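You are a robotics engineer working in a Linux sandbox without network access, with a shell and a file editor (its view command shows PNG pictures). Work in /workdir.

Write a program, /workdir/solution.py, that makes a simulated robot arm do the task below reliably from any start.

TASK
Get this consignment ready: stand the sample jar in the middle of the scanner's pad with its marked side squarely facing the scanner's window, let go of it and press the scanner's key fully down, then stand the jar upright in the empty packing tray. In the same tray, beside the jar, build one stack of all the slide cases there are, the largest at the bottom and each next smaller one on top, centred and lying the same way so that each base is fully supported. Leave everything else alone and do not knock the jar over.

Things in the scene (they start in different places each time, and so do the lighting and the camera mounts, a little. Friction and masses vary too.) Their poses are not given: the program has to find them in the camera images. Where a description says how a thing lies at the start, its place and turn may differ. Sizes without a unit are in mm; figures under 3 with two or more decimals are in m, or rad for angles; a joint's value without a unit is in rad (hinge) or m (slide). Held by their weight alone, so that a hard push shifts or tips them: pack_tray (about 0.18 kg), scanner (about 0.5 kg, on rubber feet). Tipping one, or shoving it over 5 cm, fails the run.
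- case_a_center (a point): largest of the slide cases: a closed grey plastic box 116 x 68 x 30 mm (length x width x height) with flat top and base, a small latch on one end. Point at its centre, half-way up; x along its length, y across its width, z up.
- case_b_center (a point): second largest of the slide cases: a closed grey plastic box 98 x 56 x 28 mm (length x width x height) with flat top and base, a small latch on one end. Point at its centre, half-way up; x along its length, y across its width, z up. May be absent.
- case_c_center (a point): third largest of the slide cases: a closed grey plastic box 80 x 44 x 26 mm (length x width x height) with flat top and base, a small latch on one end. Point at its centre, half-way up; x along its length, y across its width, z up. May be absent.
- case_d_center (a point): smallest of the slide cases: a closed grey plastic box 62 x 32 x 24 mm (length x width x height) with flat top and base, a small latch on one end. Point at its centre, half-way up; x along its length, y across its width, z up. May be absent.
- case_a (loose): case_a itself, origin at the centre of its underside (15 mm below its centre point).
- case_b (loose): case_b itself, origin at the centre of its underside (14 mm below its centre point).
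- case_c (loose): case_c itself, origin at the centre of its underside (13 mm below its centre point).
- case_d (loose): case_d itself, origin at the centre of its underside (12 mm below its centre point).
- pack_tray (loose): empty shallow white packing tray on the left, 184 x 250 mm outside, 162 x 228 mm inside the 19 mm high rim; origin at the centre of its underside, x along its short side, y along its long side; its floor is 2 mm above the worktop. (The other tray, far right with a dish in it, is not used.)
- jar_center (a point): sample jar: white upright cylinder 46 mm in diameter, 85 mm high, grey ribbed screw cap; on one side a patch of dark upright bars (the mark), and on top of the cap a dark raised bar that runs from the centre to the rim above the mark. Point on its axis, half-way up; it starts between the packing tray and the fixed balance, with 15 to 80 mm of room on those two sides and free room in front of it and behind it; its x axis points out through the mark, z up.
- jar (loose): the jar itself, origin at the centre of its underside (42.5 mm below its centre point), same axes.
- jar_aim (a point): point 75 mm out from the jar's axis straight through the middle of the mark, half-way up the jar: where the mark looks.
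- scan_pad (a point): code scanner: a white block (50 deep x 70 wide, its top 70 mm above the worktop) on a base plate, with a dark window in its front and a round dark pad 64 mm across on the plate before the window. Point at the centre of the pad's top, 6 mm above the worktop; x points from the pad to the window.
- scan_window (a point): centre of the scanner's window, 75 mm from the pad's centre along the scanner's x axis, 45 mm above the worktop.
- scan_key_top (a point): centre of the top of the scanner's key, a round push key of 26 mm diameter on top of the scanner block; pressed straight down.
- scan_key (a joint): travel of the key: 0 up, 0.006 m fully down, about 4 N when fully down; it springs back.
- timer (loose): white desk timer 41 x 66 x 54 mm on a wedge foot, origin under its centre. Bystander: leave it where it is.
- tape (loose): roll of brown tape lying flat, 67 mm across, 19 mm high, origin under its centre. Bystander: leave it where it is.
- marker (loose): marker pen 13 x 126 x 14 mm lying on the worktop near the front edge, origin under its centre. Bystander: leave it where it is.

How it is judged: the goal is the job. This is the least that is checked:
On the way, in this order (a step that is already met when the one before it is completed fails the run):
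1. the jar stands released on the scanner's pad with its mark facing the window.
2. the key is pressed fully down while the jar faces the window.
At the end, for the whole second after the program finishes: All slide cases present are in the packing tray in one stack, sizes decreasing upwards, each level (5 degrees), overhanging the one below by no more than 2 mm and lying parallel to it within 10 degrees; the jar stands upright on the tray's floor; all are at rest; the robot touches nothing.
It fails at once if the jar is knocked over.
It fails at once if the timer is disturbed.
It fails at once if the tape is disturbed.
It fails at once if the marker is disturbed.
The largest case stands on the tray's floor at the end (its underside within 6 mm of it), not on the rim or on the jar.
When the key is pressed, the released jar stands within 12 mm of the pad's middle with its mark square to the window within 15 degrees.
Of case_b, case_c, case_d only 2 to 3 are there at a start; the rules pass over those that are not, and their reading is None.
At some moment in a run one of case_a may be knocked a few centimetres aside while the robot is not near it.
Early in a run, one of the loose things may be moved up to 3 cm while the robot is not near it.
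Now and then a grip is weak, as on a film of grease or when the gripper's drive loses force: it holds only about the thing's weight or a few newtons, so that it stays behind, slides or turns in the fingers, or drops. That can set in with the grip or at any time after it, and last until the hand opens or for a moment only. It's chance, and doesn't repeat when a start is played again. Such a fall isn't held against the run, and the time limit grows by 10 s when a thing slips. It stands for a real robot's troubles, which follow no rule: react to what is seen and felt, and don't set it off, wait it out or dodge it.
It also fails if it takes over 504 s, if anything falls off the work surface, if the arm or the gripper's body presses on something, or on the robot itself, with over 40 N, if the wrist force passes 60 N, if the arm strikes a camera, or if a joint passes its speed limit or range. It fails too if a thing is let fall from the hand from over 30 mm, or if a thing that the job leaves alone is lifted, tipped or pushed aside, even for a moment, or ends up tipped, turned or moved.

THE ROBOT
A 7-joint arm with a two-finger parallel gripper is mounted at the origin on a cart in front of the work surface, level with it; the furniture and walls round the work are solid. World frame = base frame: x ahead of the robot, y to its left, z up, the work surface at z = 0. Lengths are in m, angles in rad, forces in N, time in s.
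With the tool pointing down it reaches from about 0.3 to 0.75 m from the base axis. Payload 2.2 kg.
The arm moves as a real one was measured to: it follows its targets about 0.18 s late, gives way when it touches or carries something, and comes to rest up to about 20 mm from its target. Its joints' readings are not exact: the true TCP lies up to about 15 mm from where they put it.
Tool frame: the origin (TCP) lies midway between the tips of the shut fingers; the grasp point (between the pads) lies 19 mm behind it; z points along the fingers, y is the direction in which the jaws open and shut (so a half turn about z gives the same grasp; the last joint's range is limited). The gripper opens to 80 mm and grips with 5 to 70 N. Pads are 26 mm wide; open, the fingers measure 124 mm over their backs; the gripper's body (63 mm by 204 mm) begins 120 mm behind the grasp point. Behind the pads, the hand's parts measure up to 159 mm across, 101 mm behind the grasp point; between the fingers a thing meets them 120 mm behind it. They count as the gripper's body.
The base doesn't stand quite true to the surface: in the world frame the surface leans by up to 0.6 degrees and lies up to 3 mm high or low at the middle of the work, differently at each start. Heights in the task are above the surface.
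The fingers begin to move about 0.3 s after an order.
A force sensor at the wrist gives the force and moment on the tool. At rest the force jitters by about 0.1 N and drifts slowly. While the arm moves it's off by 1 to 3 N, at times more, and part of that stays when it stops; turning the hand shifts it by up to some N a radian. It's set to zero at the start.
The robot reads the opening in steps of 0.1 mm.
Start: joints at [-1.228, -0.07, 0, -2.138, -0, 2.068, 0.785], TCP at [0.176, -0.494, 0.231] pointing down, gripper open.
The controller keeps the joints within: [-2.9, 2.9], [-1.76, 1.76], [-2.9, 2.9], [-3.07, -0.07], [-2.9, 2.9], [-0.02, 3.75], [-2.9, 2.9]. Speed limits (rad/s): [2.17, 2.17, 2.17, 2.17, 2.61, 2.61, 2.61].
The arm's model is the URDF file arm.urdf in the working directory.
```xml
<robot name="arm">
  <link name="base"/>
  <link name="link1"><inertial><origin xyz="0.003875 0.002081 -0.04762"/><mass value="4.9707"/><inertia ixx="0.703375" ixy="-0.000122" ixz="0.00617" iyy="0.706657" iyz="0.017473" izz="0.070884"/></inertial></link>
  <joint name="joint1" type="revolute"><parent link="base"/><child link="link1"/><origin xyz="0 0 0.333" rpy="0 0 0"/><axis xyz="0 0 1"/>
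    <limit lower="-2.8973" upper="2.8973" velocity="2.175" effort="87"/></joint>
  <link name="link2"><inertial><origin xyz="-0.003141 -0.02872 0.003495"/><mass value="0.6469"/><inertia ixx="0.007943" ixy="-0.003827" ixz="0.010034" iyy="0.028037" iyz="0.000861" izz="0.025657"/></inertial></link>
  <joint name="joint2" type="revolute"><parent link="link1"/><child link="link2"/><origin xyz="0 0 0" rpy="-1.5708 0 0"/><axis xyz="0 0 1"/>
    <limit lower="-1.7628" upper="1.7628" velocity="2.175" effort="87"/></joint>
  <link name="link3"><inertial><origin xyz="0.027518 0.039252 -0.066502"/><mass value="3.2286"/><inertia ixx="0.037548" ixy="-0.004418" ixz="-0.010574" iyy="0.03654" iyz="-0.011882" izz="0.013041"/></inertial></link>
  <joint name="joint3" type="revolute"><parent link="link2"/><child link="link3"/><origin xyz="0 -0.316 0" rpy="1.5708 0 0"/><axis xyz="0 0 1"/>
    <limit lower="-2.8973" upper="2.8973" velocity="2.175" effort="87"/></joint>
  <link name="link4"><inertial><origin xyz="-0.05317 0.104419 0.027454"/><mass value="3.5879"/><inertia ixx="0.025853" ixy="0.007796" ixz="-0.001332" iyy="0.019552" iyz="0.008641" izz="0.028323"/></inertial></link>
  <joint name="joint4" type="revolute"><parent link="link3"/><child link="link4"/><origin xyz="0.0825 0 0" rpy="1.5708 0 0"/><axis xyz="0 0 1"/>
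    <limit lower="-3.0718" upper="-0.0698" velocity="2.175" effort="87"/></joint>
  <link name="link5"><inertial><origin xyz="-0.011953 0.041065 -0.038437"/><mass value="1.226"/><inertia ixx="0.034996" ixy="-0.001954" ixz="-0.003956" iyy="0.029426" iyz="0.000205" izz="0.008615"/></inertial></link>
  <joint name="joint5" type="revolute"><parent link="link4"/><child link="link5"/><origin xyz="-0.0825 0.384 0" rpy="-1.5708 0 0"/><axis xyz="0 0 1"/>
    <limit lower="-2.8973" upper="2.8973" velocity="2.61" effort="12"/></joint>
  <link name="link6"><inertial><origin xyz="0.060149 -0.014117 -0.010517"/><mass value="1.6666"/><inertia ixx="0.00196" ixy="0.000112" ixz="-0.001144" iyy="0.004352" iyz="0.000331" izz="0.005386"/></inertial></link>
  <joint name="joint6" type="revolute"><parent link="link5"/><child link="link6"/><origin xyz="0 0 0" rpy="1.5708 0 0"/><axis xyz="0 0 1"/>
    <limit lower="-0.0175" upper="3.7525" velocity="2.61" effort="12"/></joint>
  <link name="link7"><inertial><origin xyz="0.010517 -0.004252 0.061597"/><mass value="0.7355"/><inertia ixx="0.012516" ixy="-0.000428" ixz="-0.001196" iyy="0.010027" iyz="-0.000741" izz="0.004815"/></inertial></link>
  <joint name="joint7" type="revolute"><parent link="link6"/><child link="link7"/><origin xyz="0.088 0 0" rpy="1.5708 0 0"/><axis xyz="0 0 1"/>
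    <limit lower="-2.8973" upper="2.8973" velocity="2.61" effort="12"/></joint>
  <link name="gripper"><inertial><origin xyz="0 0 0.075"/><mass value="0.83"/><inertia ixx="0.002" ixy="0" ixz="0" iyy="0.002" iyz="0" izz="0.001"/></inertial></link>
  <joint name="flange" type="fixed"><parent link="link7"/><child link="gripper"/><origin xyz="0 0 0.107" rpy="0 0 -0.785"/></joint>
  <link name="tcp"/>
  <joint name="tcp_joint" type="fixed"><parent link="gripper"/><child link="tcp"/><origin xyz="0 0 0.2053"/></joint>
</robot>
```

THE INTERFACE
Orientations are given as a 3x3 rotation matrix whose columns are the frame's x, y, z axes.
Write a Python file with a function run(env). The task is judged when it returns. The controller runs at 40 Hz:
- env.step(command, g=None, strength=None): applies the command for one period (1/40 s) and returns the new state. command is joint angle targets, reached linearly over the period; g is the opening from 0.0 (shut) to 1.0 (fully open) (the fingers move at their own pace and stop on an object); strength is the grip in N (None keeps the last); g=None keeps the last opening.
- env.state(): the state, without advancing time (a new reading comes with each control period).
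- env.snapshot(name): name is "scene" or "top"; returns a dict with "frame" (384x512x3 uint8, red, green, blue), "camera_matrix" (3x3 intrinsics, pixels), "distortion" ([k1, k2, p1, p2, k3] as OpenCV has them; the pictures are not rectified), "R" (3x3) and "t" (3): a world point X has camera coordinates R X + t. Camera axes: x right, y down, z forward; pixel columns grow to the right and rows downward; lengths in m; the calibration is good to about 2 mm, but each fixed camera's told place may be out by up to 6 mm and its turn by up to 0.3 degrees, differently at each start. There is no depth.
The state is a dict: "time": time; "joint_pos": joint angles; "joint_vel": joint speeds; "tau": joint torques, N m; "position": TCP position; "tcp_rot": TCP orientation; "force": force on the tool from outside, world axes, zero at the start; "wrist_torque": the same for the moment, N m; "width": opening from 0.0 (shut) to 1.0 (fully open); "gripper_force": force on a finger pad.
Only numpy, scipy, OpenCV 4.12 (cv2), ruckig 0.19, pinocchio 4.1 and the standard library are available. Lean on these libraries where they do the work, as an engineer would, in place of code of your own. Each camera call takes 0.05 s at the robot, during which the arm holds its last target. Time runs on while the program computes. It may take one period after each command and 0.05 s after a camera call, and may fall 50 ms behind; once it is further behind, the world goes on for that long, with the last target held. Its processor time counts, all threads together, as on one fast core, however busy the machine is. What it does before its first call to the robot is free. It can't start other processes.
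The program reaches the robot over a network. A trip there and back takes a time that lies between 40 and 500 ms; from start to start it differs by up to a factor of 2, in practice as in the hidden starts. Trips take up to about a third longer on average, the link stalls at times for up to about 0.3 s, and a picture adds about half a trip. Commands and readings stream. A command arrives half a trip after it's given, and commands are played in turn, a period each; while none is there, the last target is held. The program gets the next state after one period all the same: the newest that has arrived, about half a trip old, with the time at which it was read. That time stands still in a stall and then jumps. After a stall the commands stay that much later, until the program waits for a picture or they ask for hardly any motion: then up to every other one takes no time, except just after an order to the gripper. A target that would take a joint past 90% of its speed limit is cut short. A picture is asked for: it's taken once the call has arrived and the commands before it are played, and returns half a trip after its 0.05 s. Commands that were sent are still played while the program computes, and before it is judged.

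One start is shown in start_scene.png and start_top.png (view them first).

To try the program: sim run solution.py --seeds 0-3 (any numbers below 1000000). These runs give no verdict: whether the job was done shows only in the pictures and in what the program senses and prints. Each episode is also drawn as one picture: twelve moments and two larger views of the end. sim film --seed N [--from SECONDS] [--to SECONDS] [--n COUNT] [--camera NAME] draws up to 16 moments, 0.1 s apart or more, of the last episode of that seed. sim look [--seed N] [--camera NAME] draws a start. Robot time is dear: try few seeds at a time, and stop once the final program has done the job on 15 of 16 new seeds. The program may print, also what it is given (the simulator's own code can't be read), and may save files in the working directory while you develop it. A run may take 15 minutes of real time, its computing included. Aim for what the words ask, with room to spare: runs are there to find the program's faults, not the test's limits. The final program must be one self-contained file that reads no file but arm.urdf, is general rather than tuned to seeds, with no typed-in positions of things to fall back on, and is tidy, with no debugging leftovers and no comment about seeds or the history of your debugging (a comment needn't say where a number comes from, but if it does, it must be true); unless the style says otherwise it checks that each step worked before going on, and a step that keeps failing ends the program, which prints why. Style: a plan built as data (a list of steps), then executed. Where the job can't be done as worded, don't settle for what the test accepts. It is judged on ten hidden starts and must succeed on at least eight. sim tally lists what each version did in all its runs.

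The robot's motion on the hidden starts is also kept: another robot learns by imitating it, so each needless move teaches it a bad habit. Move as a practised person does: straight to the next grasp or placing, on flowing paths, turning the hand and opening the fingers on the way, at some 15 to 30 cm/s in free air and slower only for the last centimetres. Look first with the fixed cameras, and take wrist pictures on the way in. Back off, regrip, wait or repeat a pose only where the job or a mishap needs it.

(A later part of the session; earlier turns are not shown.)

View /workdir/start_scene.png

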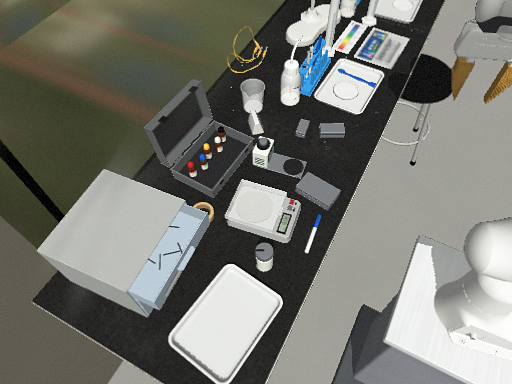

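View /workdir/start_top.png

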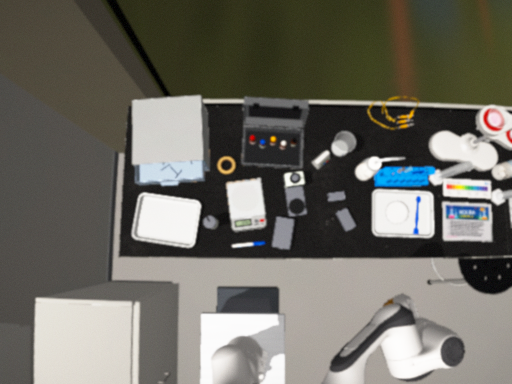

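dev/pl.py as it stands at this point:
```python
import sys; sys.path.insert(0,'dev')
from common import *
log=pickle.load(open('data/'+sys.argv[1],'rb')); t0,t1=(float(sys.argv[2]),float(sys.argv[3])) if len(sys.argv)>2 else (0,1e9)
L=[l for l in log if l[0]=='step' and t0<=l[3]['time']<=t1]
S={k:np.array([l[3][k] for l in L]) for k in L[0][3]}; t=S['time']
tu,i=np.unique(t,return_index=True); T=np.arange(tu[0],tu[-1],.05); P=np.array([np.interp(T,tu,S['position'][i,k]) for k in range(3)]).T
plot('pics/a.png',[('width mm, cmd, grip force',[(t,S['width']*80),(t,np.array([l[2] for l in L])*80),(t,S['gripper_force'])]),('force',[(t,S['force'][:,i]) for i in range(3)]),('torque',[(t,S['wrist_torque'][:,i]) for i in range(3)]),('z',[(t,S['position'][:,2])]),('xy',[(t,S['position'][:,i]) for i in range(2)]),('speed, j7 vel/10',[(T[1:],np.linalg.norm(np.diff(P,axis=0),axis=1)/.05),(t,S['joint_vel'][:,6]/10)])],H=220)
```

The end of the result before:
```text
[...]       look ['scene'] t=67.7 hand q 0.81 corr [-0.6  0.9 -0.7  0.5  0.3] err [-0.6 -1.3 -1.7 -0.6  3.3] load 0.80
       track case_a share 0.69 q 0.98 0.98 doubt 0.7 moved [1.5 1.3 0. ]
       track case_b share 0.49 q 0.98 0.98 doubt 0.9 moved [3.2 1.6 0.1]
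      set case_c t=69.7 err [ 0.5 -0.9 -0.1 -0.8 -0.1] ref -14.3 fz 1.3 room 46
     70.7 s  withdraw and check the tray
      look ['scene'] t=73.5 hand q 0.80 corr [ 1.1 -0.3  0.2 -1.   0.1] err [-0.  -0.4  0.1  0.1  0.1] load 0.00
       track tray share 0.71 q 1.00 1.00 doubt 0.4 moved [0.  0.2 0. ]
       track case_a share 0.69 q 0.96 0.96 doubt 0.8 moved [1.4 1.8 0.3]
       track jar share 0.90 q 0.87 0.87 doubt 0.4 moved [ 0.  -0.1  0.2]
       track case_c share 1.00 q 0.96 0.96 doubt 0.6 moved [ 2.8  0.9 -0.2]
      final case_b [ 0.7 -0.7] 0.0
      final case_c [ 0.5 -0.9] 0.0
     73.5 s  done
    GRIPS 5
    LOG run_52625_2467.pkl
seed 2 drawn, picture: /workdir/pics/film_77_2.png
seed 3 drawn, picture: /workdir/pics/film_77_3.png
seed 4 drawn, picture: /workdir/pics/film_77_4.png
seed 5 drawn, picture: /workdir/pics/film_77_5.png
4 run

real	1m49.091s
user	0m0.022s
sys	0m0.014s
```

```bash
cd /workdir; grep -n "^seed 4" -A14 logs/r1.txt | cut -c1-170; grep -B8 "^seed 4" logs/r1.txt| cut -c1-170; f=$(grep LOG logs/r1.txt | sed -n 2p | awk '{print $2}'); python3 dev/pl.py $f 11 18; sim film --seed 3 --from 13.6 --to 16.6 --n 6;  sim film --seed 4 --from 4 --to 9 --n 6
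```

View /workdir/pics/a.png

```text
254:seed 4: ran (94.45 s, 2.21 s of it while the program computed)
255-  peaks (forces smoothed over 0.04 s; joint_speed as a share of its limit): {'wrist_N': 23.72, 'joint_speed': 0.6}
256-  printed:
257-      1.2 s  put the jar on the scanner
258-      look ['scene', 'top'] t=6.4 hand q 0.83 corr [ 0.5  2.   0.2  2.7 -4.7] err [-0.3 -0.6  0.7 -0.4 -1.3] load 0.00
259-       track jar share 1.00 q 0.99 0.99 doubt 0.3 moved [ 2.2  0.9 -0.9]
260-      pick jar shift 0.000 h 0.036 open 0.066 room 38
261-      gripped jar t=7.8 w 66.0 F 10.1 err [  6.9   2.5  48.8  -0.2 -18.9] fz 20.2
262-             a finger struck something beside the jar
263-      9.1 s  put the jar on the scanner
264-      look ['scene', 'top'] t=11.3 hand q 0.83 corr [ 0.2  0.6 -1.2 -0.   0.6] err [ -0.7   2.    1.2 -18.1  -1. ] load 0.00
265-       track jar share 0.06 q 0.33 0.33 doubt 2.0 moved [ 3.7 -0.3 -0.1]
266-      look ['scene', 'top'] t=14.4 hand q 0.87 corr [-0.7 -0.3  0.   2.8  2.7] err [ 0.5  1.6  0.5 -0.6 -1.3] load 0.00
267-       track case_a share 1.00 q 0.91 0.91 doubt 0.4 moved [2.9 2.1 0. ]
268-       track case_c share 1.00 q 0.91 0.91 doubt 0.4 moved [ 3.   1.6 -0.2]
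--
454:seed 4 drawn, picture: /workdir/pics/film_77_4.png
455-seed 5 drawn, picture: /workdir/pics/film_77_5.png
456-4 run
        cand [0.085 0.046 0.046] 0.27 0.048 [ 0.606 -0.203 -0.033  0.059  0.206 -0.024] 0.34 [0.0016 0.0049 0.0197 0.0037 0.2053 0.0372]
      refound [0.046 0.046 0.085] [ 0.696 -0.211 -0.195  0.019 -0.015 -0.207]
      pick jar shift 0.000 h 0.058 open 0.066 room 8
      gripped jar t=55.9 w 37.3 F 8.4 err [-0.1 -1.6 -0.3  0.7 -1.6] fz 0.1
             the fingers did not close on the width of the jar
    stopped: cannot put the jar on the scanner: the fingers did not close on the width of the jar
    GRIPS 2
    LOG run_49927_1556.pkl
seed 4: ran (94.45 s, 2.21 s of it while the program computed)
--
       track case_c share 1.00 q 0.96 0.96 doubt 0.6 moved [ 2.8  0.9 -0.2]
      final case_b [ 0.7 -0.7] 0.0
      final case_c [ 0.5 -0.9] 0.0
     73.5 s  done
    GRIPS 5
    LOG run_52625_2467.pkl
seed 2 drawn, picture: /workdir/pics/film_77_2.png
seed 3 drawn, picture: /workdir/pics/film_77_3.png
seed 4 drawn, picture: /workdir/pics/film_77_4.png
picture: /workdir/pics/part_2_3.png
picture: /workdir/pics/part_3_4.png
```

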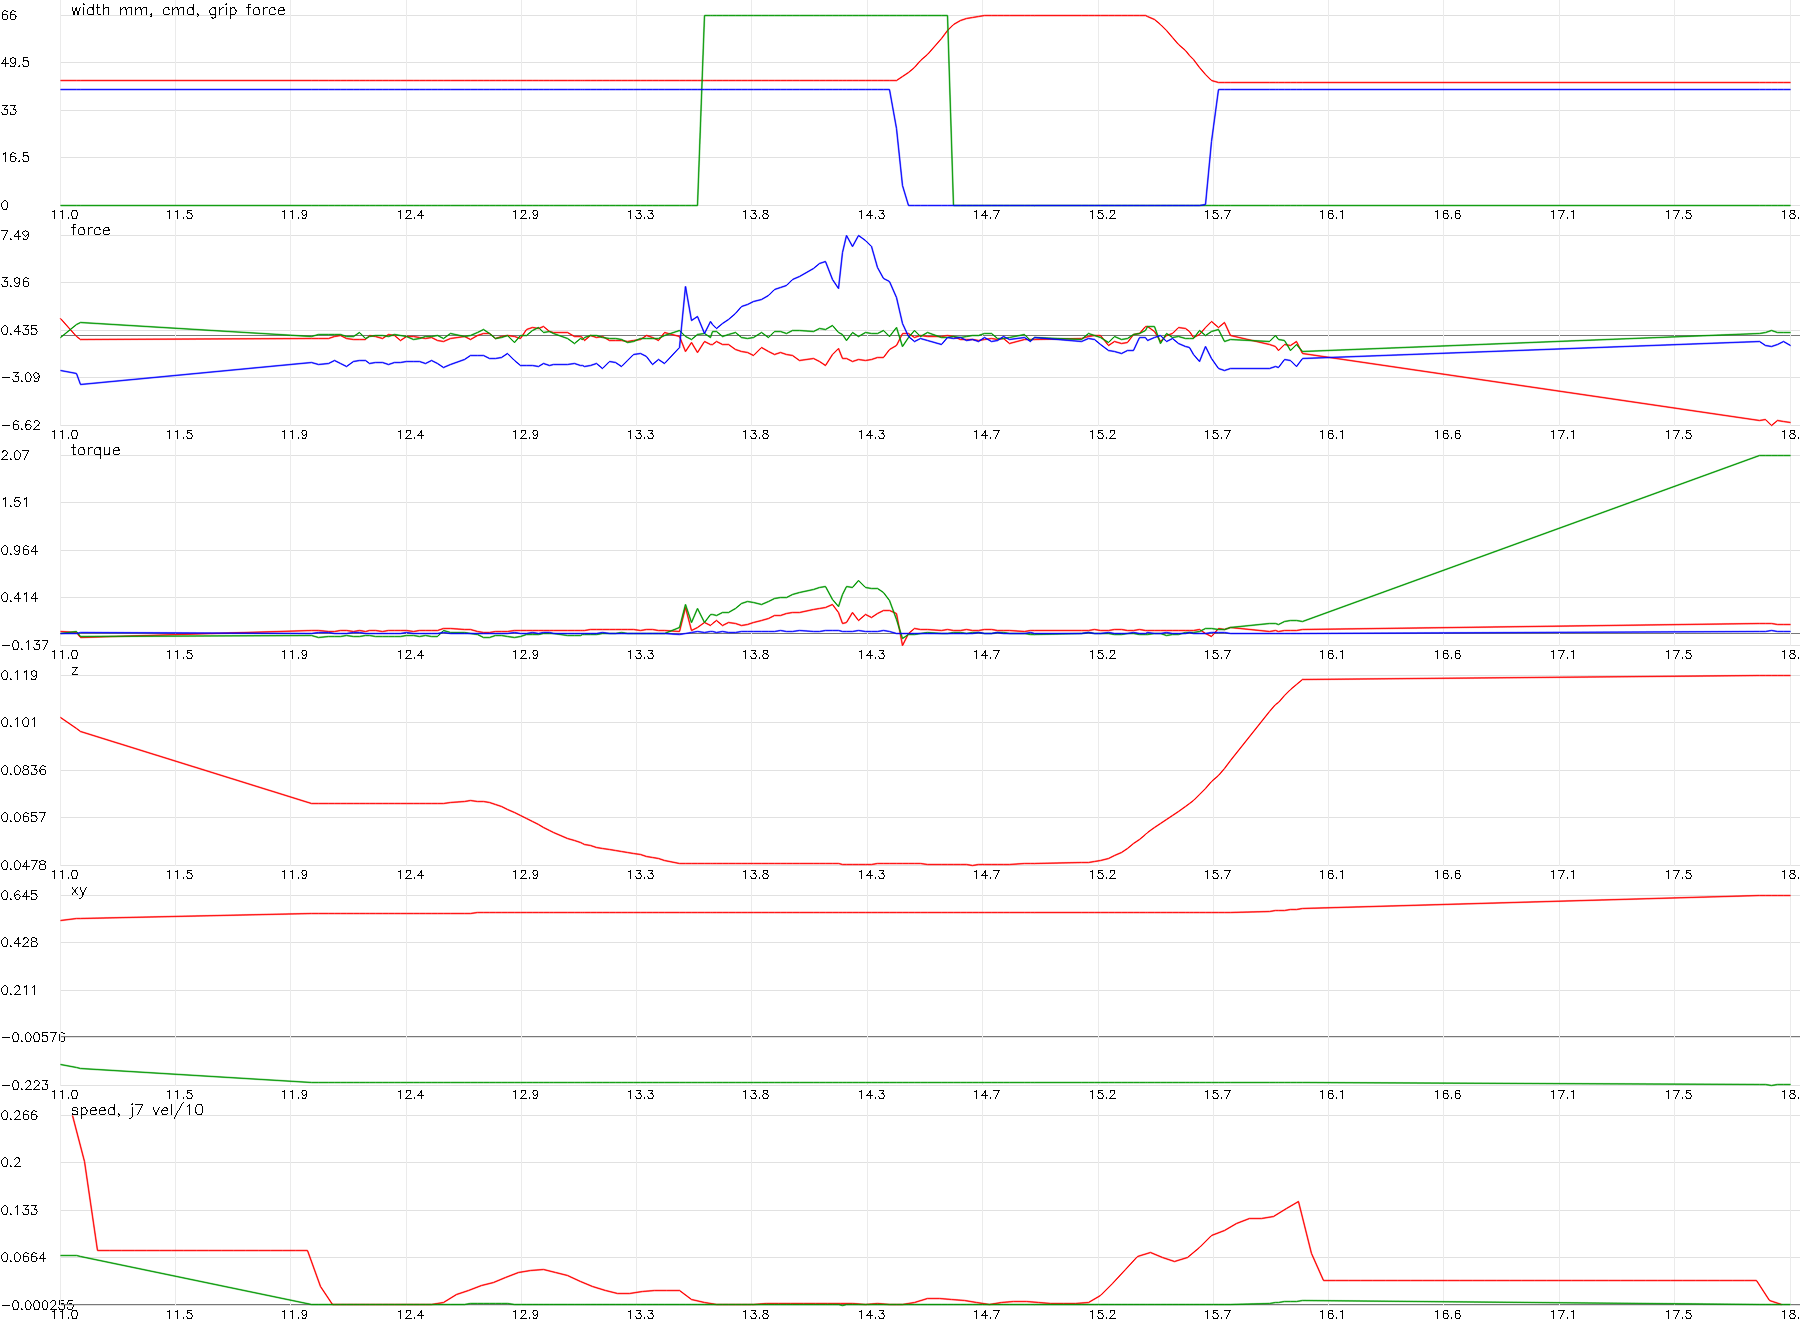

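```bash
cd /workdir; f=$(grep LOG logs/r1.txt | sed -n 3p | awk '{print $2}'); python3 dev/pl.py $f 3 10; sim film --seed 4 --from 5.6 --to 8.2 --n 4; python3 - <<E
import pickle,numpy as np
log=pickle.load(open('data/$f','rb'))
for l in [l for l in log if l[0]=='step' and 6.3<l[3]['time']<8.3][::3]:
    s=l[3]; print('%.2f'%s['time'],np.round(s['position']*1e3,1),np.round(s['force'],1),np.round(s['wrist_torque'],2),s['joint_pos'].round(2))
E
```

View /workdir/pics/part_4_4.png

```text
picture: /workdir/pics/part_4_4.png
6.38 [388.5  70.8 135.2] [ 2.3 -0.7 -0. ] [-0.03  0.02  0.02] [ 0.18 -0.34  0.   -2.7   0.    2.37  0.88]
6.46 [388.5  70.8 135.2] [ 1.9 -0.7  0.1] [-0.04  0.01  0.02] [ 0.18 -0.34 -0.   -2.7  -0.    2.37  0.88]
6.47 [388.5  70.8 135.2] [ 1.9 -0.7 -0.1] [-0.04  0.01  0.02] [ 0.18 -0.34 -0.   -2.7  -0.    2.37  0.88]
6.55 [388.5  70.8 135.2] [ 2.2 -0.9 -0.1] [-0.04  0.01  0.03] [ 0.18 -0.34  0.   -2.7   0.    2.37  0.88]
6.68 [388.5  70.8 135.2] [ 2.  -0.6  0.1] [-0.04  0.01  0.02] [ 0.18 -0.34  0.   -2.7  -0.    2.37  0.88]
6.76 [388.5  70.8 135.2] [ 2.1 -0.5 -0.2] [-0.04  0.02  0.02] [ 0.18 -0.34 -0.   -2.7  -0.    2.37  0.88]
6.77 [388.5  70.8 135.2] [ 2.2 -0.7  0.1] [-0.04  0.01  0.02] [ 0.18 -0.34  0.   -2.7  -0.    2.37  0.88]
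6.84 [388.5  70.8 135.2] [ 2.3 -0.6 -0.2] [-0.05  0.01  0.02] [ 0.18 -0.34  0.   -2.7   0.    2.37  0.88]
6.97 [388.9  71.9 135.3] [ 2.5 -1.3  0.1] [-0.08  0.03  0.02] [ 0.18 -0.34 -0.   -2.69 -0.    2.37  0.89]
7.05 [389.8  74.  135.2] [ 1.9 -1.3  0.4] [-0.13  0.06  0.02] [ 0.19 -0.34 -0.   -2.69 -0.    2.37  0.89]
7.11 [391.2  77.3 135.3] [ 1.4 -1.6 -0.6] [-0.15  0.05  0.02] [ 0.2  -0.33 -0.   -2.68 -0.    2.37  0.9 ]
7.18 [394.   84.1 135.4] [ 2.2 -1.7  0. ] [-0.12  0.04  0.02] [ 0.21 -0.32  0.   -2.67 -0.    2.37  0.91]
7.28 [398.7  95.6 135.1] [ 2.1 -0.9  1. ] [-0.07  0.01  0.03] [ 0.24 -0.29  0.   -2.65 -0.    2.37  0.94]
7.36 [403.4 107.2 133.2] [ 2.7 -1.   0.9] [-0.03 -0.01  0.03] [ 0.26 -0.27  0.   -2.63 -0.    2.38  0.96]
7.43 [407.4 117.2 128.9] [2.2 0.2 0.4] [ 0.03 -0.02  0.03] [ 0.28 -0.24 -0.   -2.61 -0.    2.39  0.98]
7.50 [410.3 124.5 123.1] [ 1.9 -0.4  1.2] [ 0.04 -0.03  0.02] [ 0.29 -0.21  0.   -2.6  -0.    2.4   1.  ]
7.58 [413.  130.5 114.8] [2.1 0.  1.3] [ 0.06 -0.04  0.03] [ 0.31 -0.18 -0.   -2.59 -0.    2.43  1.01]
7.65 [414.7 134.  105.3] [2.3 1.2 0.6] [ 0.02 -0.    0.03] [ 0.31 -0.15  0.   -2.59  0.    2.46  1.02]
7.72 [416.1 135.7  95.7] [ 2.9 -0.4  0.8] [ 0.01 -0.04  0.02] [ 0.32 -0.12  0.   -2.6   0.    2.48  1.02]
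7.81 [422.3 139.4  92. ] [ 1.8  1.5 20.2] [1.52 0.69 0.11] [ 0.32 -0.11  0.   -2.59  0.    2.52  1.02]
7.88 [426.  142.8  92.6] [ 1.6  1.2 16. ] [1.11 0.68 0.08] [ 0.32 -0.1   0.   -2.59  0.    2.53  1.02]
7.96 [428.8 145.4  91.7] [-0.   3.5 20.8] [1.72 0.55 0.09] [ 0.33 -0.1   0.   -2.59  0.    2.55  1.02]
8.03 [432.4 148.1  91.2] [ 1.3  3.8 22.1] [2.06 0.3  0.08] [ 0.33 -0.09  0.   -2.6   0.    2.57  1.03]
8.08 [434.7 149.7  90.7] [ 1.5  3.3 21.8] [2.28 0.11 0.07] [ 0.33 -0.09 -0.   -2.6   0.    2.58  1.03]
8.16 [438.1 152.1  89.9] [ 2.9  3.7 22.8] [ 2.58 -0.21  0.06] [ 0.33 -0.08  0.   -2.6   0.    2.6   1.03]
8.27 [442.2 155.1  88.8] [ 3.5  6.  23.1] [ 2.92 -0.61  0.05] [ 0.34 -0.08  0.   -2.6   0.    2.62  1.04]
```

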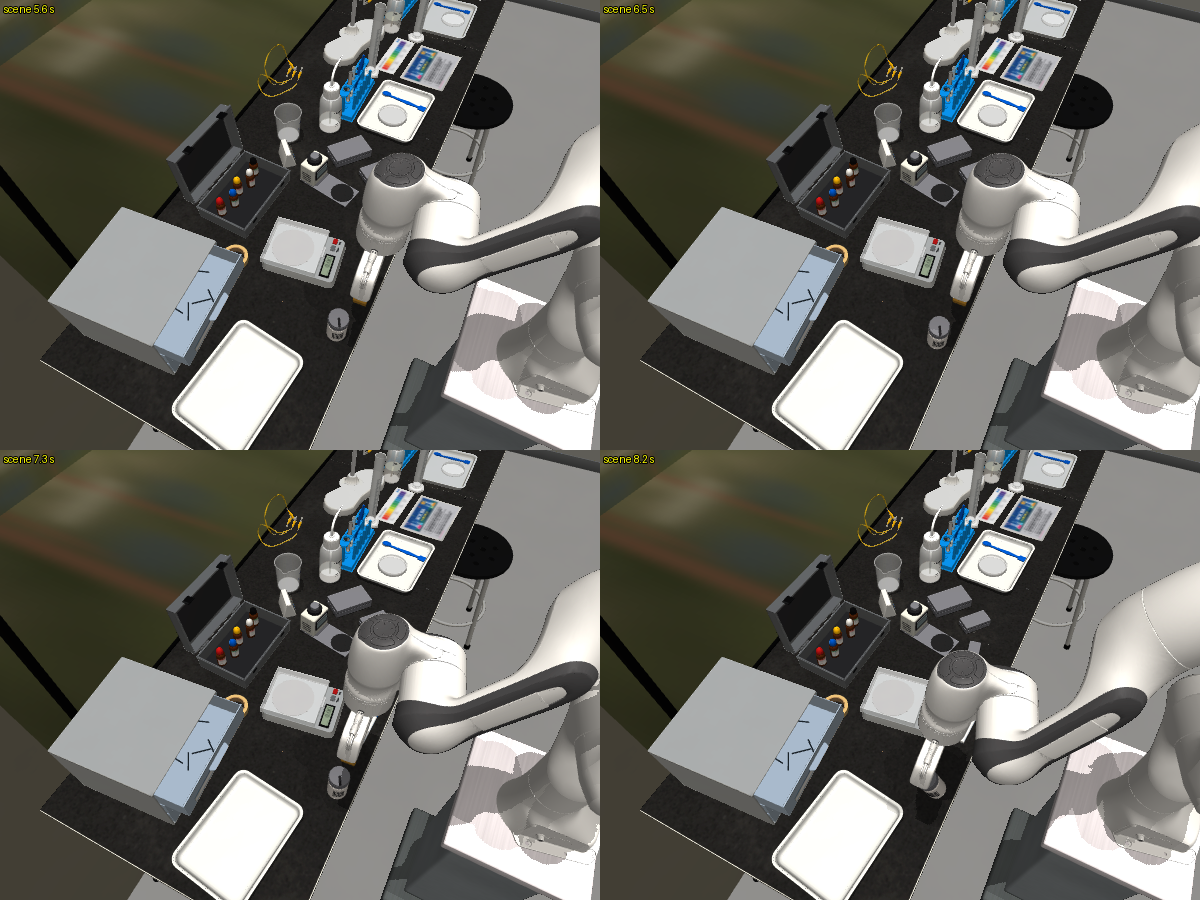

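```bash
cd /workdir; sim film --seed 4 --from 5.5 --to 6.6 --n 12; sim film --seed 2 --from 50 --to 87 --n 16; sim film --seed 4 --from 62 --to 70 --n 9; f=$(grep LOG logs/r1.txt | sed -n 3p | awk '{print $2}'); python3 dev/pl.py $f 60 70
```

View /workdir/pics/part_5_4.png

View /workdir/pics/part_6_2.png

View /workdir/pics/part_7_4.png

View /workdir/pics/a.png

```text
picture: /workdir/pics/part_5_4.png
picture: /workdir/pics/part_6_2.png
picture: /workdir/pics/part_7_4.png
```

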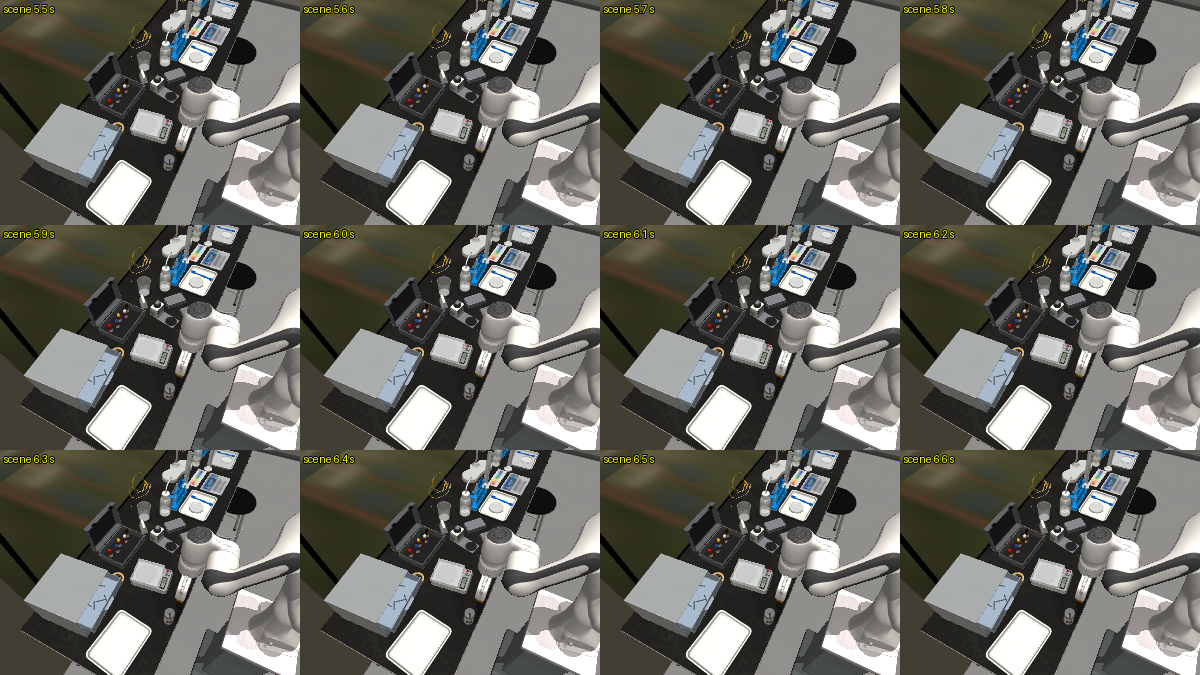

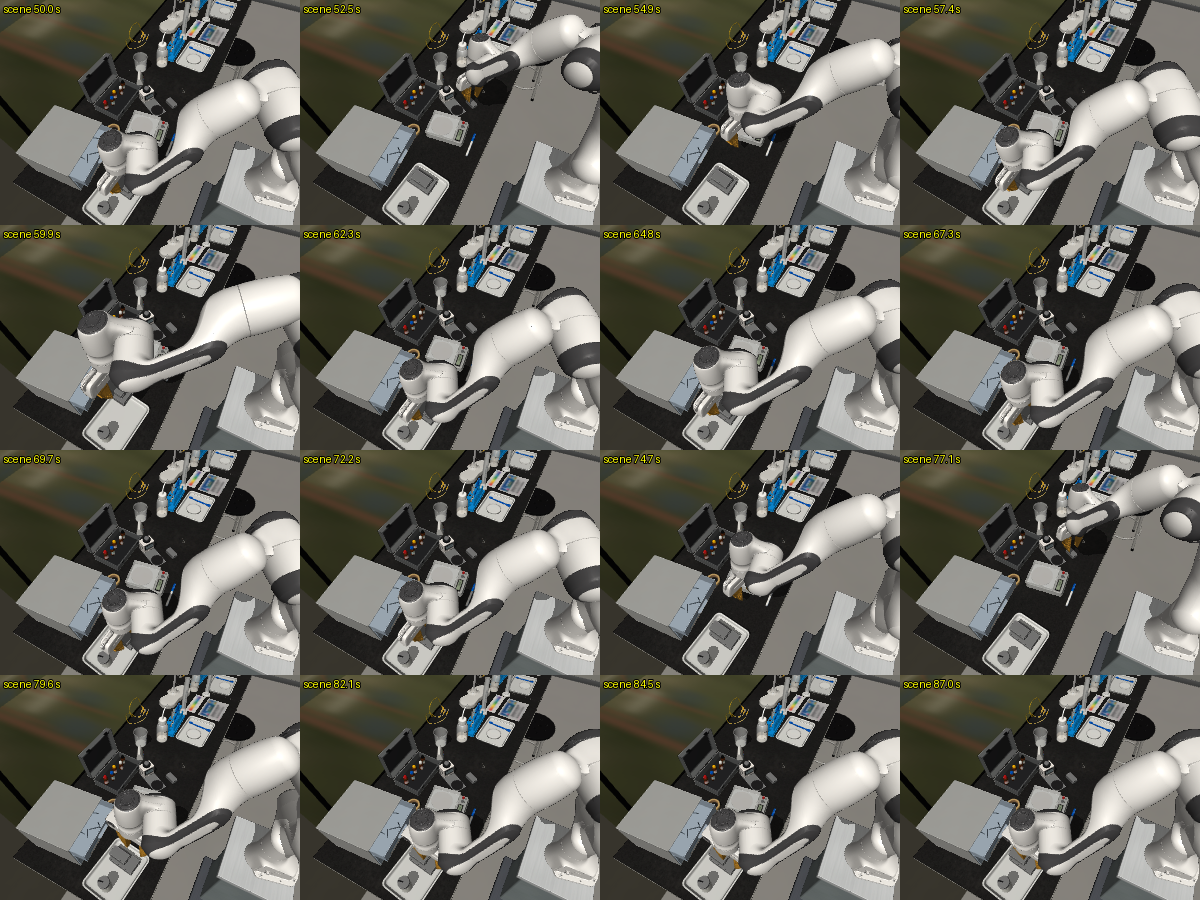

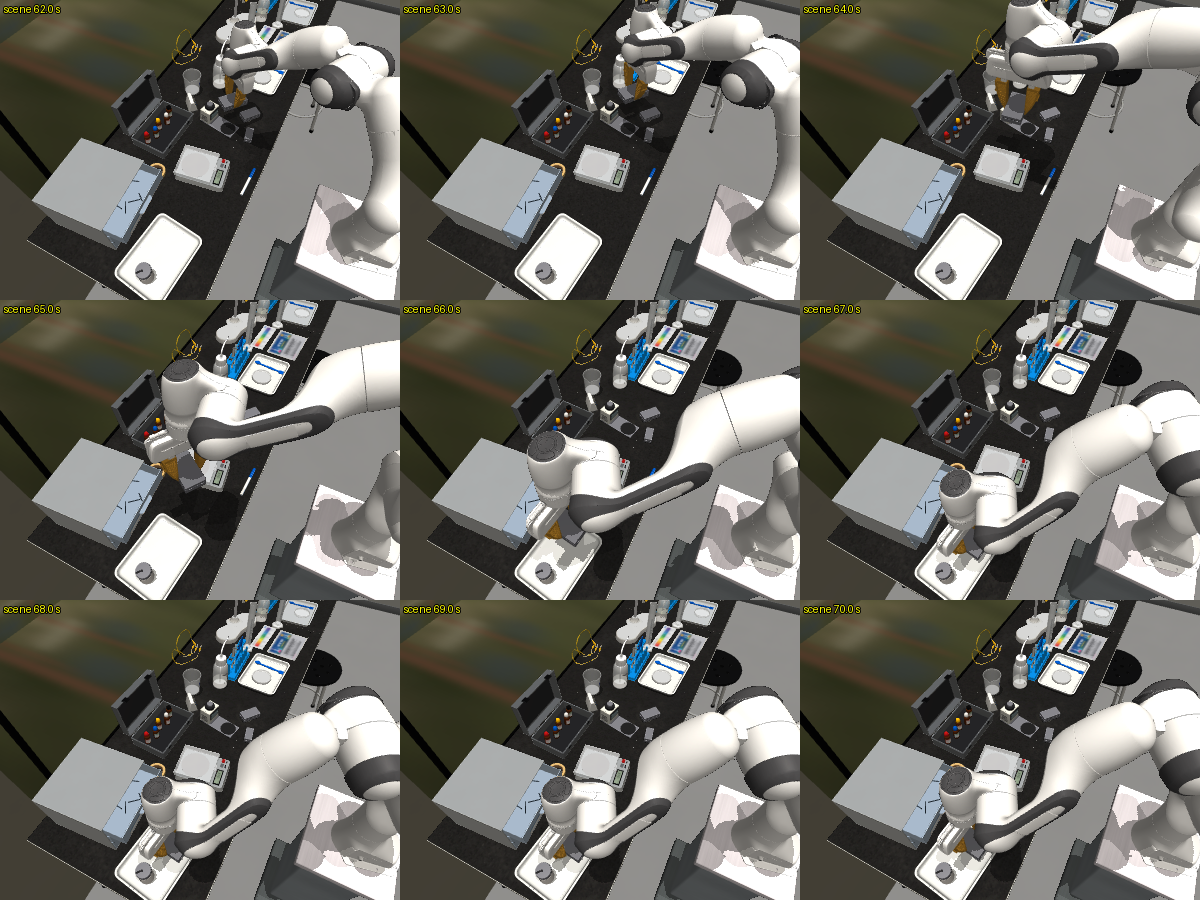

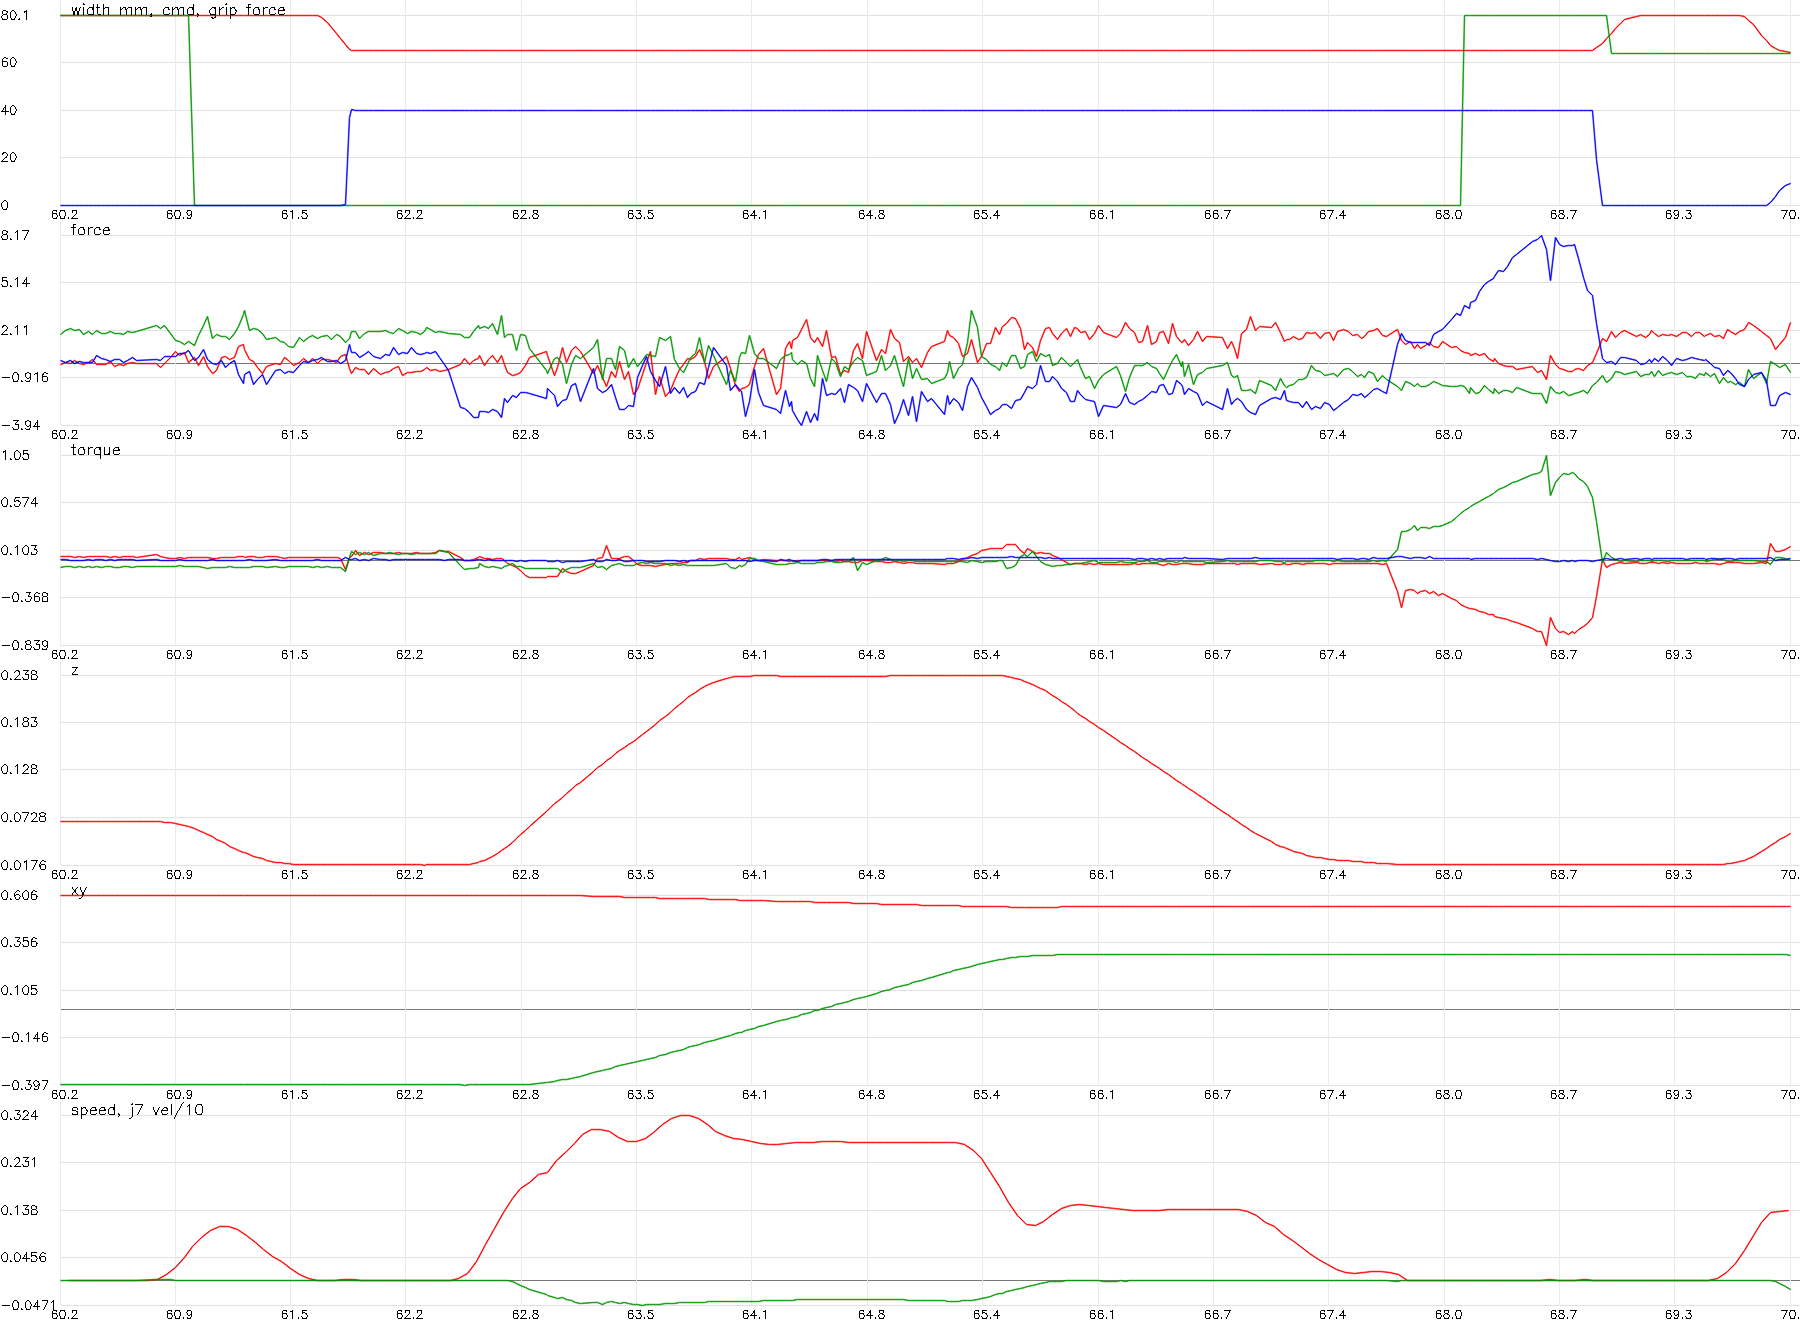

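```bash
cd /workdir; python3 dev/replay.py run_49176_3026.pkl case_a,case_c 6 | tail -1
```

View /workdir/pics/a.png

```text
stopped: cannot put the case_c on the case_a: a finger struck something beside the case_c
```

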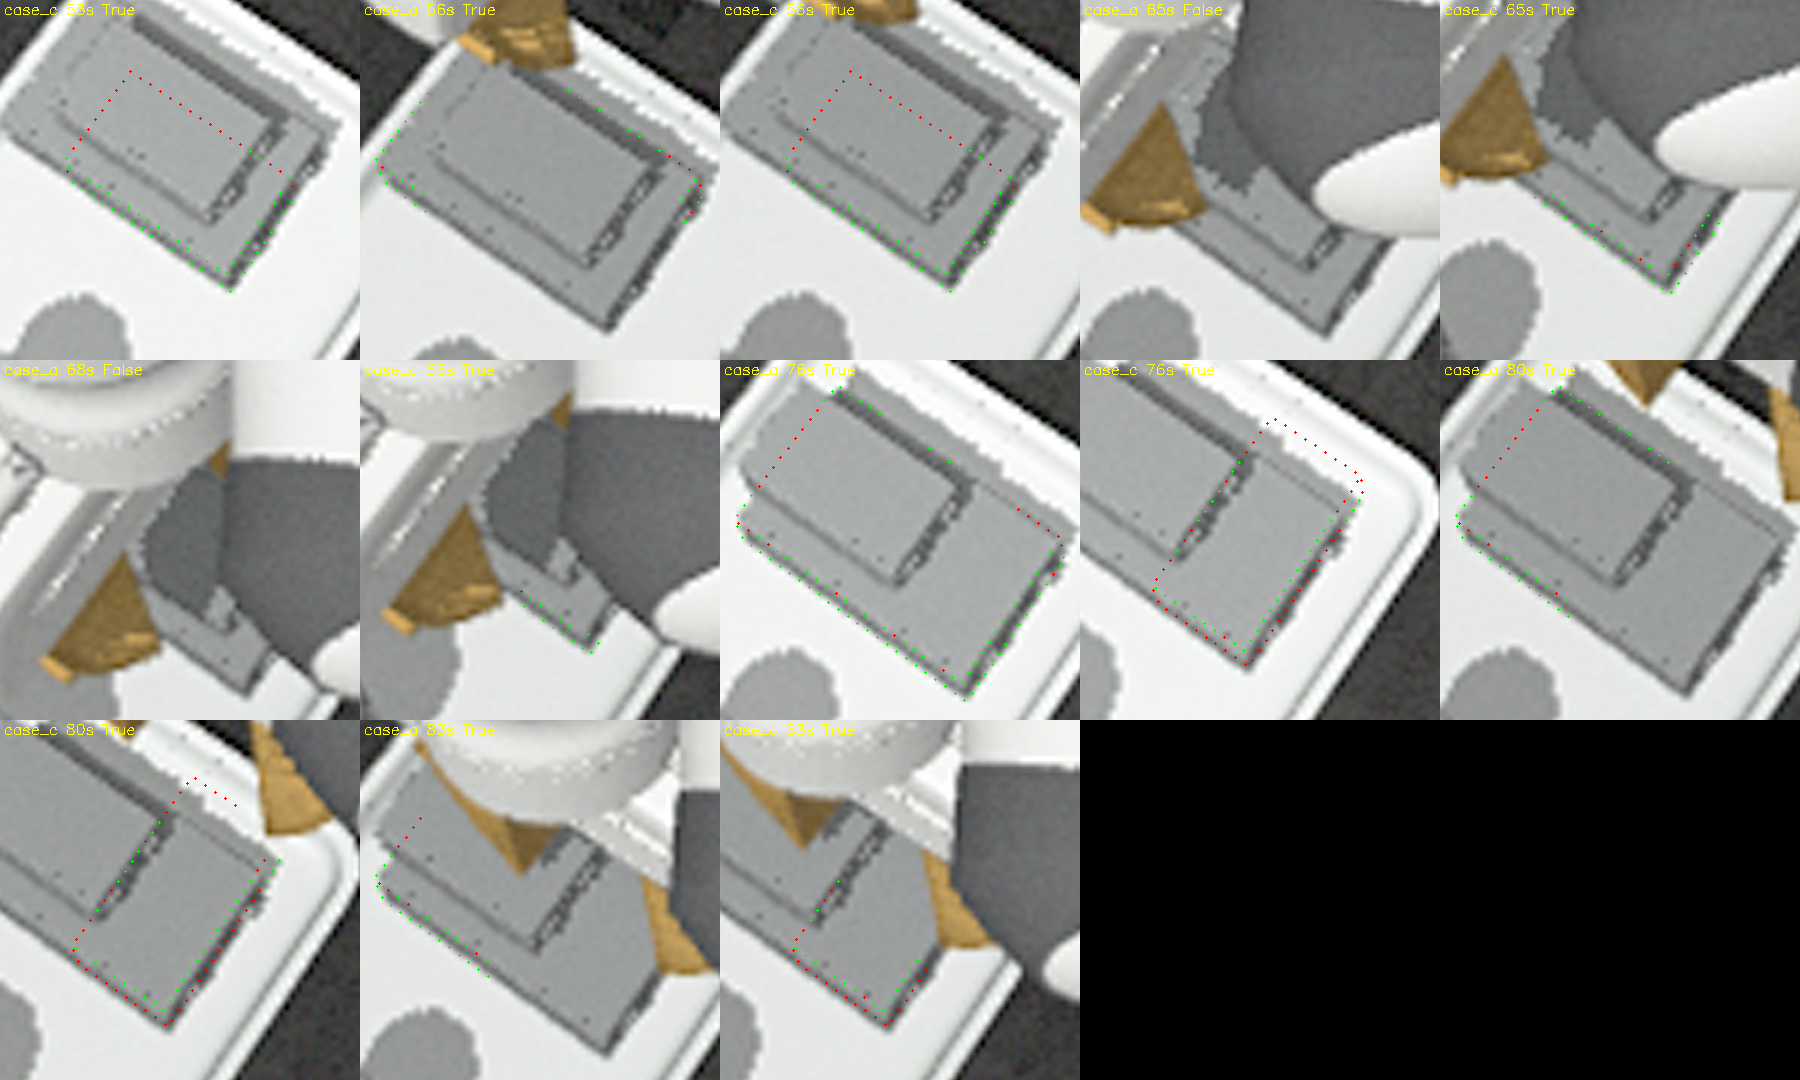

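```bash
cd /workdir; python3 - <<E
import pickle,numpy as np
log=pickle.load(open('data/run_52625_2467.pkl','rb'))
for a,b in ((43.2,45.6),(56.7,59.0)):
  for l in [l for l in log if l[0]=='step' and a<l[3]['time']<b][::4]:
    s=l[3]; print('%.2f'%s['time'],np.round(s['position']*1e3,1),np.round(s['force'],1),round(s['width']*80,1),round(s['joint_pos'][1]-s['joint_pos'][3]-s['joint_pos'][5],4))
  print()
E
```

```text
43.21 [500.1 295.6  21.7] [-0.8 -1.4 -1.5] 65.0 -0.0078
43.24 [500.1 295.6  21.2] [-1.1 -1.3 -1.5] 65.0 -0.0078
43.34 [500.3 295.7  19.6] [-1.5 -1.7  0.4] 65.0 -0.0081
43.48 [501.  296.1  19.5] [-1.8 -1.6  0.8] 65.0 -0.0097
43.58 [501.2 296.2  19.4] [-2.1 -1.8  2. ] 65.0 -0.0106
43.70 [501.5 296.4  19.4] [-2.4 -2.2  3.2] 65.0 -0.0118
43.80 [501.8 296.6  19.3] [-2.4 -2.1  3.8] 65.0 -0.0128
43.85 [501.9 296.6  19.2] [-2.3 -2.3  5. ] 65.0 -0.0131
43.94 [501.9 296.6  19.2] [-2.9 -2.6  6. ] 65.0 -0.0131
44.04 [501.9 296.6  19.1] [-3.1 -2.4  6.6] 65.0 -0.0131
44.20 [502.2 296.8  18.5] [-2.7 -3.3  7.8] 65.0 -0.0144
44.31 [502.6 297.   17.3] [-2.4 -3.5  7.7] 65.2 -0.0158
44.41 [502.8 297.1  16.3] [-2.6 -3.2  7.2] 65.2 -0.0166
44.51 [502.8 297.1  16.3] [-2.1 -3.1  6.7] 65.2 -0.0166
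44.61 [502.9 297.1  16.4] [-1.4 -2.5  3.7] 65.2 -0.0168
44.71 [502.8 297.1  16.4] [-0.5 -1.4  0.2] 70.0 -0.0166
44.81 [502.  296.6  16. ] [-1.  -1.4  0.1] 78.0 -0.014
44.92 [501.4 296.3  16.1] [-1.2 -1.4  0.3] 79.8 -0.0115
45.02 [501.1 296.1  16.2] [-1.  -1.5 -0.1] 79.9 -0.0106
45.08 [501.1 296.1  16.4] [-0.9 -1.2  0. ] 80.1 -0.0104
45.18 [501.2 296.1  17.2] [-1.5 -1.3  0.1] 80.1 -0.0107
45.29 [501.3 296.2  18.1] [-0.8 -1.3 -0.4] 80.1 -0.0112
45.39 [501.4 296.3  18.8] [-1.2 -1.   0.1] 80.1 -0.0115
45.48 [501.4 296.3  20.3] [-0.4 -1.3 -0.4] 80.1 -0.0116
45.57 [501.4 296.3  25.1] [-1.1 -1.1 -1.4] 79.3 -0.0114

56.71 [501.2 295.3  59. ] [-1.2 -1.  -1.6] 52.9 -0.0128
56.81 [501.3 295.5  56.4] [-1.  -1.4 -1.4] 52.9 -0.0126
56.84 [501.3 295.5  55.8] [-1.2 -1.5 -1.2] 52.9 -0.0126
56.93 [501.4 295.6  54.2] [-1.  -1.1 -1.4] 52.9 -0.0125
57.03 [501.4 295.6  52.3] [-1.1 -1.2 -1.7] 52.9 -0.0123
57.23 [501.9 295.9  50.2] [-1.7 -1.9  1.1] 52.9 -0.0139
57.29 [502.1 296.1  50.1] [-1.6 -1.7  1.4] 52.9 -0.0146
57.39 [502.3 296.2  50.1] [-1.9 -2.1  2.4] 52.9 -0.0156
57.45 [502.4 296.2  50. ] [-2.2 -2.1  3.1] 52.9 -0.0162
57.52 [502.6 296.3  50. ] [-2.4 -2.   4.1] 52.9 -0.0169
57.62 [502.7 296.4  49.9] [-2.5 -2.2  5.1] 52.9 -0.0179
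57.81 [503.  296.5  49.9] [-3.4 -2.5  7.3] 52.9 -0.0194
57.92 [503.1 296.6  49.9] [-3.2 -2.4  7.2] 52.9 -0.02
58.02 [503.1 296.6  49.8] [-2.9 -2.4  8.5] 52.9 -0.0201
58.13 [503.1 296.6  50. ] [-2.  -1.8  4.1] 52.9 -0.0203
58.23 [502.8 296.5  49.9] [-1.9 -1.5  0.1] 59.2 -0.0191
58.27 [502.3 296.2  49.7] [-1.8 -1.2  0.2] 62.1 -0.0174
58.37 [501.4 295.6  49.4] [-1.1 -1.2 -0.3] 71.7 -0.0137
58.51 [501.  295.4  49.6] [-1.1 -1.5 -0.3] 75.8 -0.0114
58.61 [501.2 295.5  49.9] [-1.4 -1.5  0.1] 76.0 -0.0114
58.73 [501.6 295.8  50.3] [-1.3 -1.7  0.1] 76.0 -0.0118
58.83 [501.8 295.9  50.5] [-1.4 -1.7  0.3] 76.0 -0.012
58.92 [501.8 295.9  50.6] [-1.4 -1.5 -0.2] 76.0 -0.012
```

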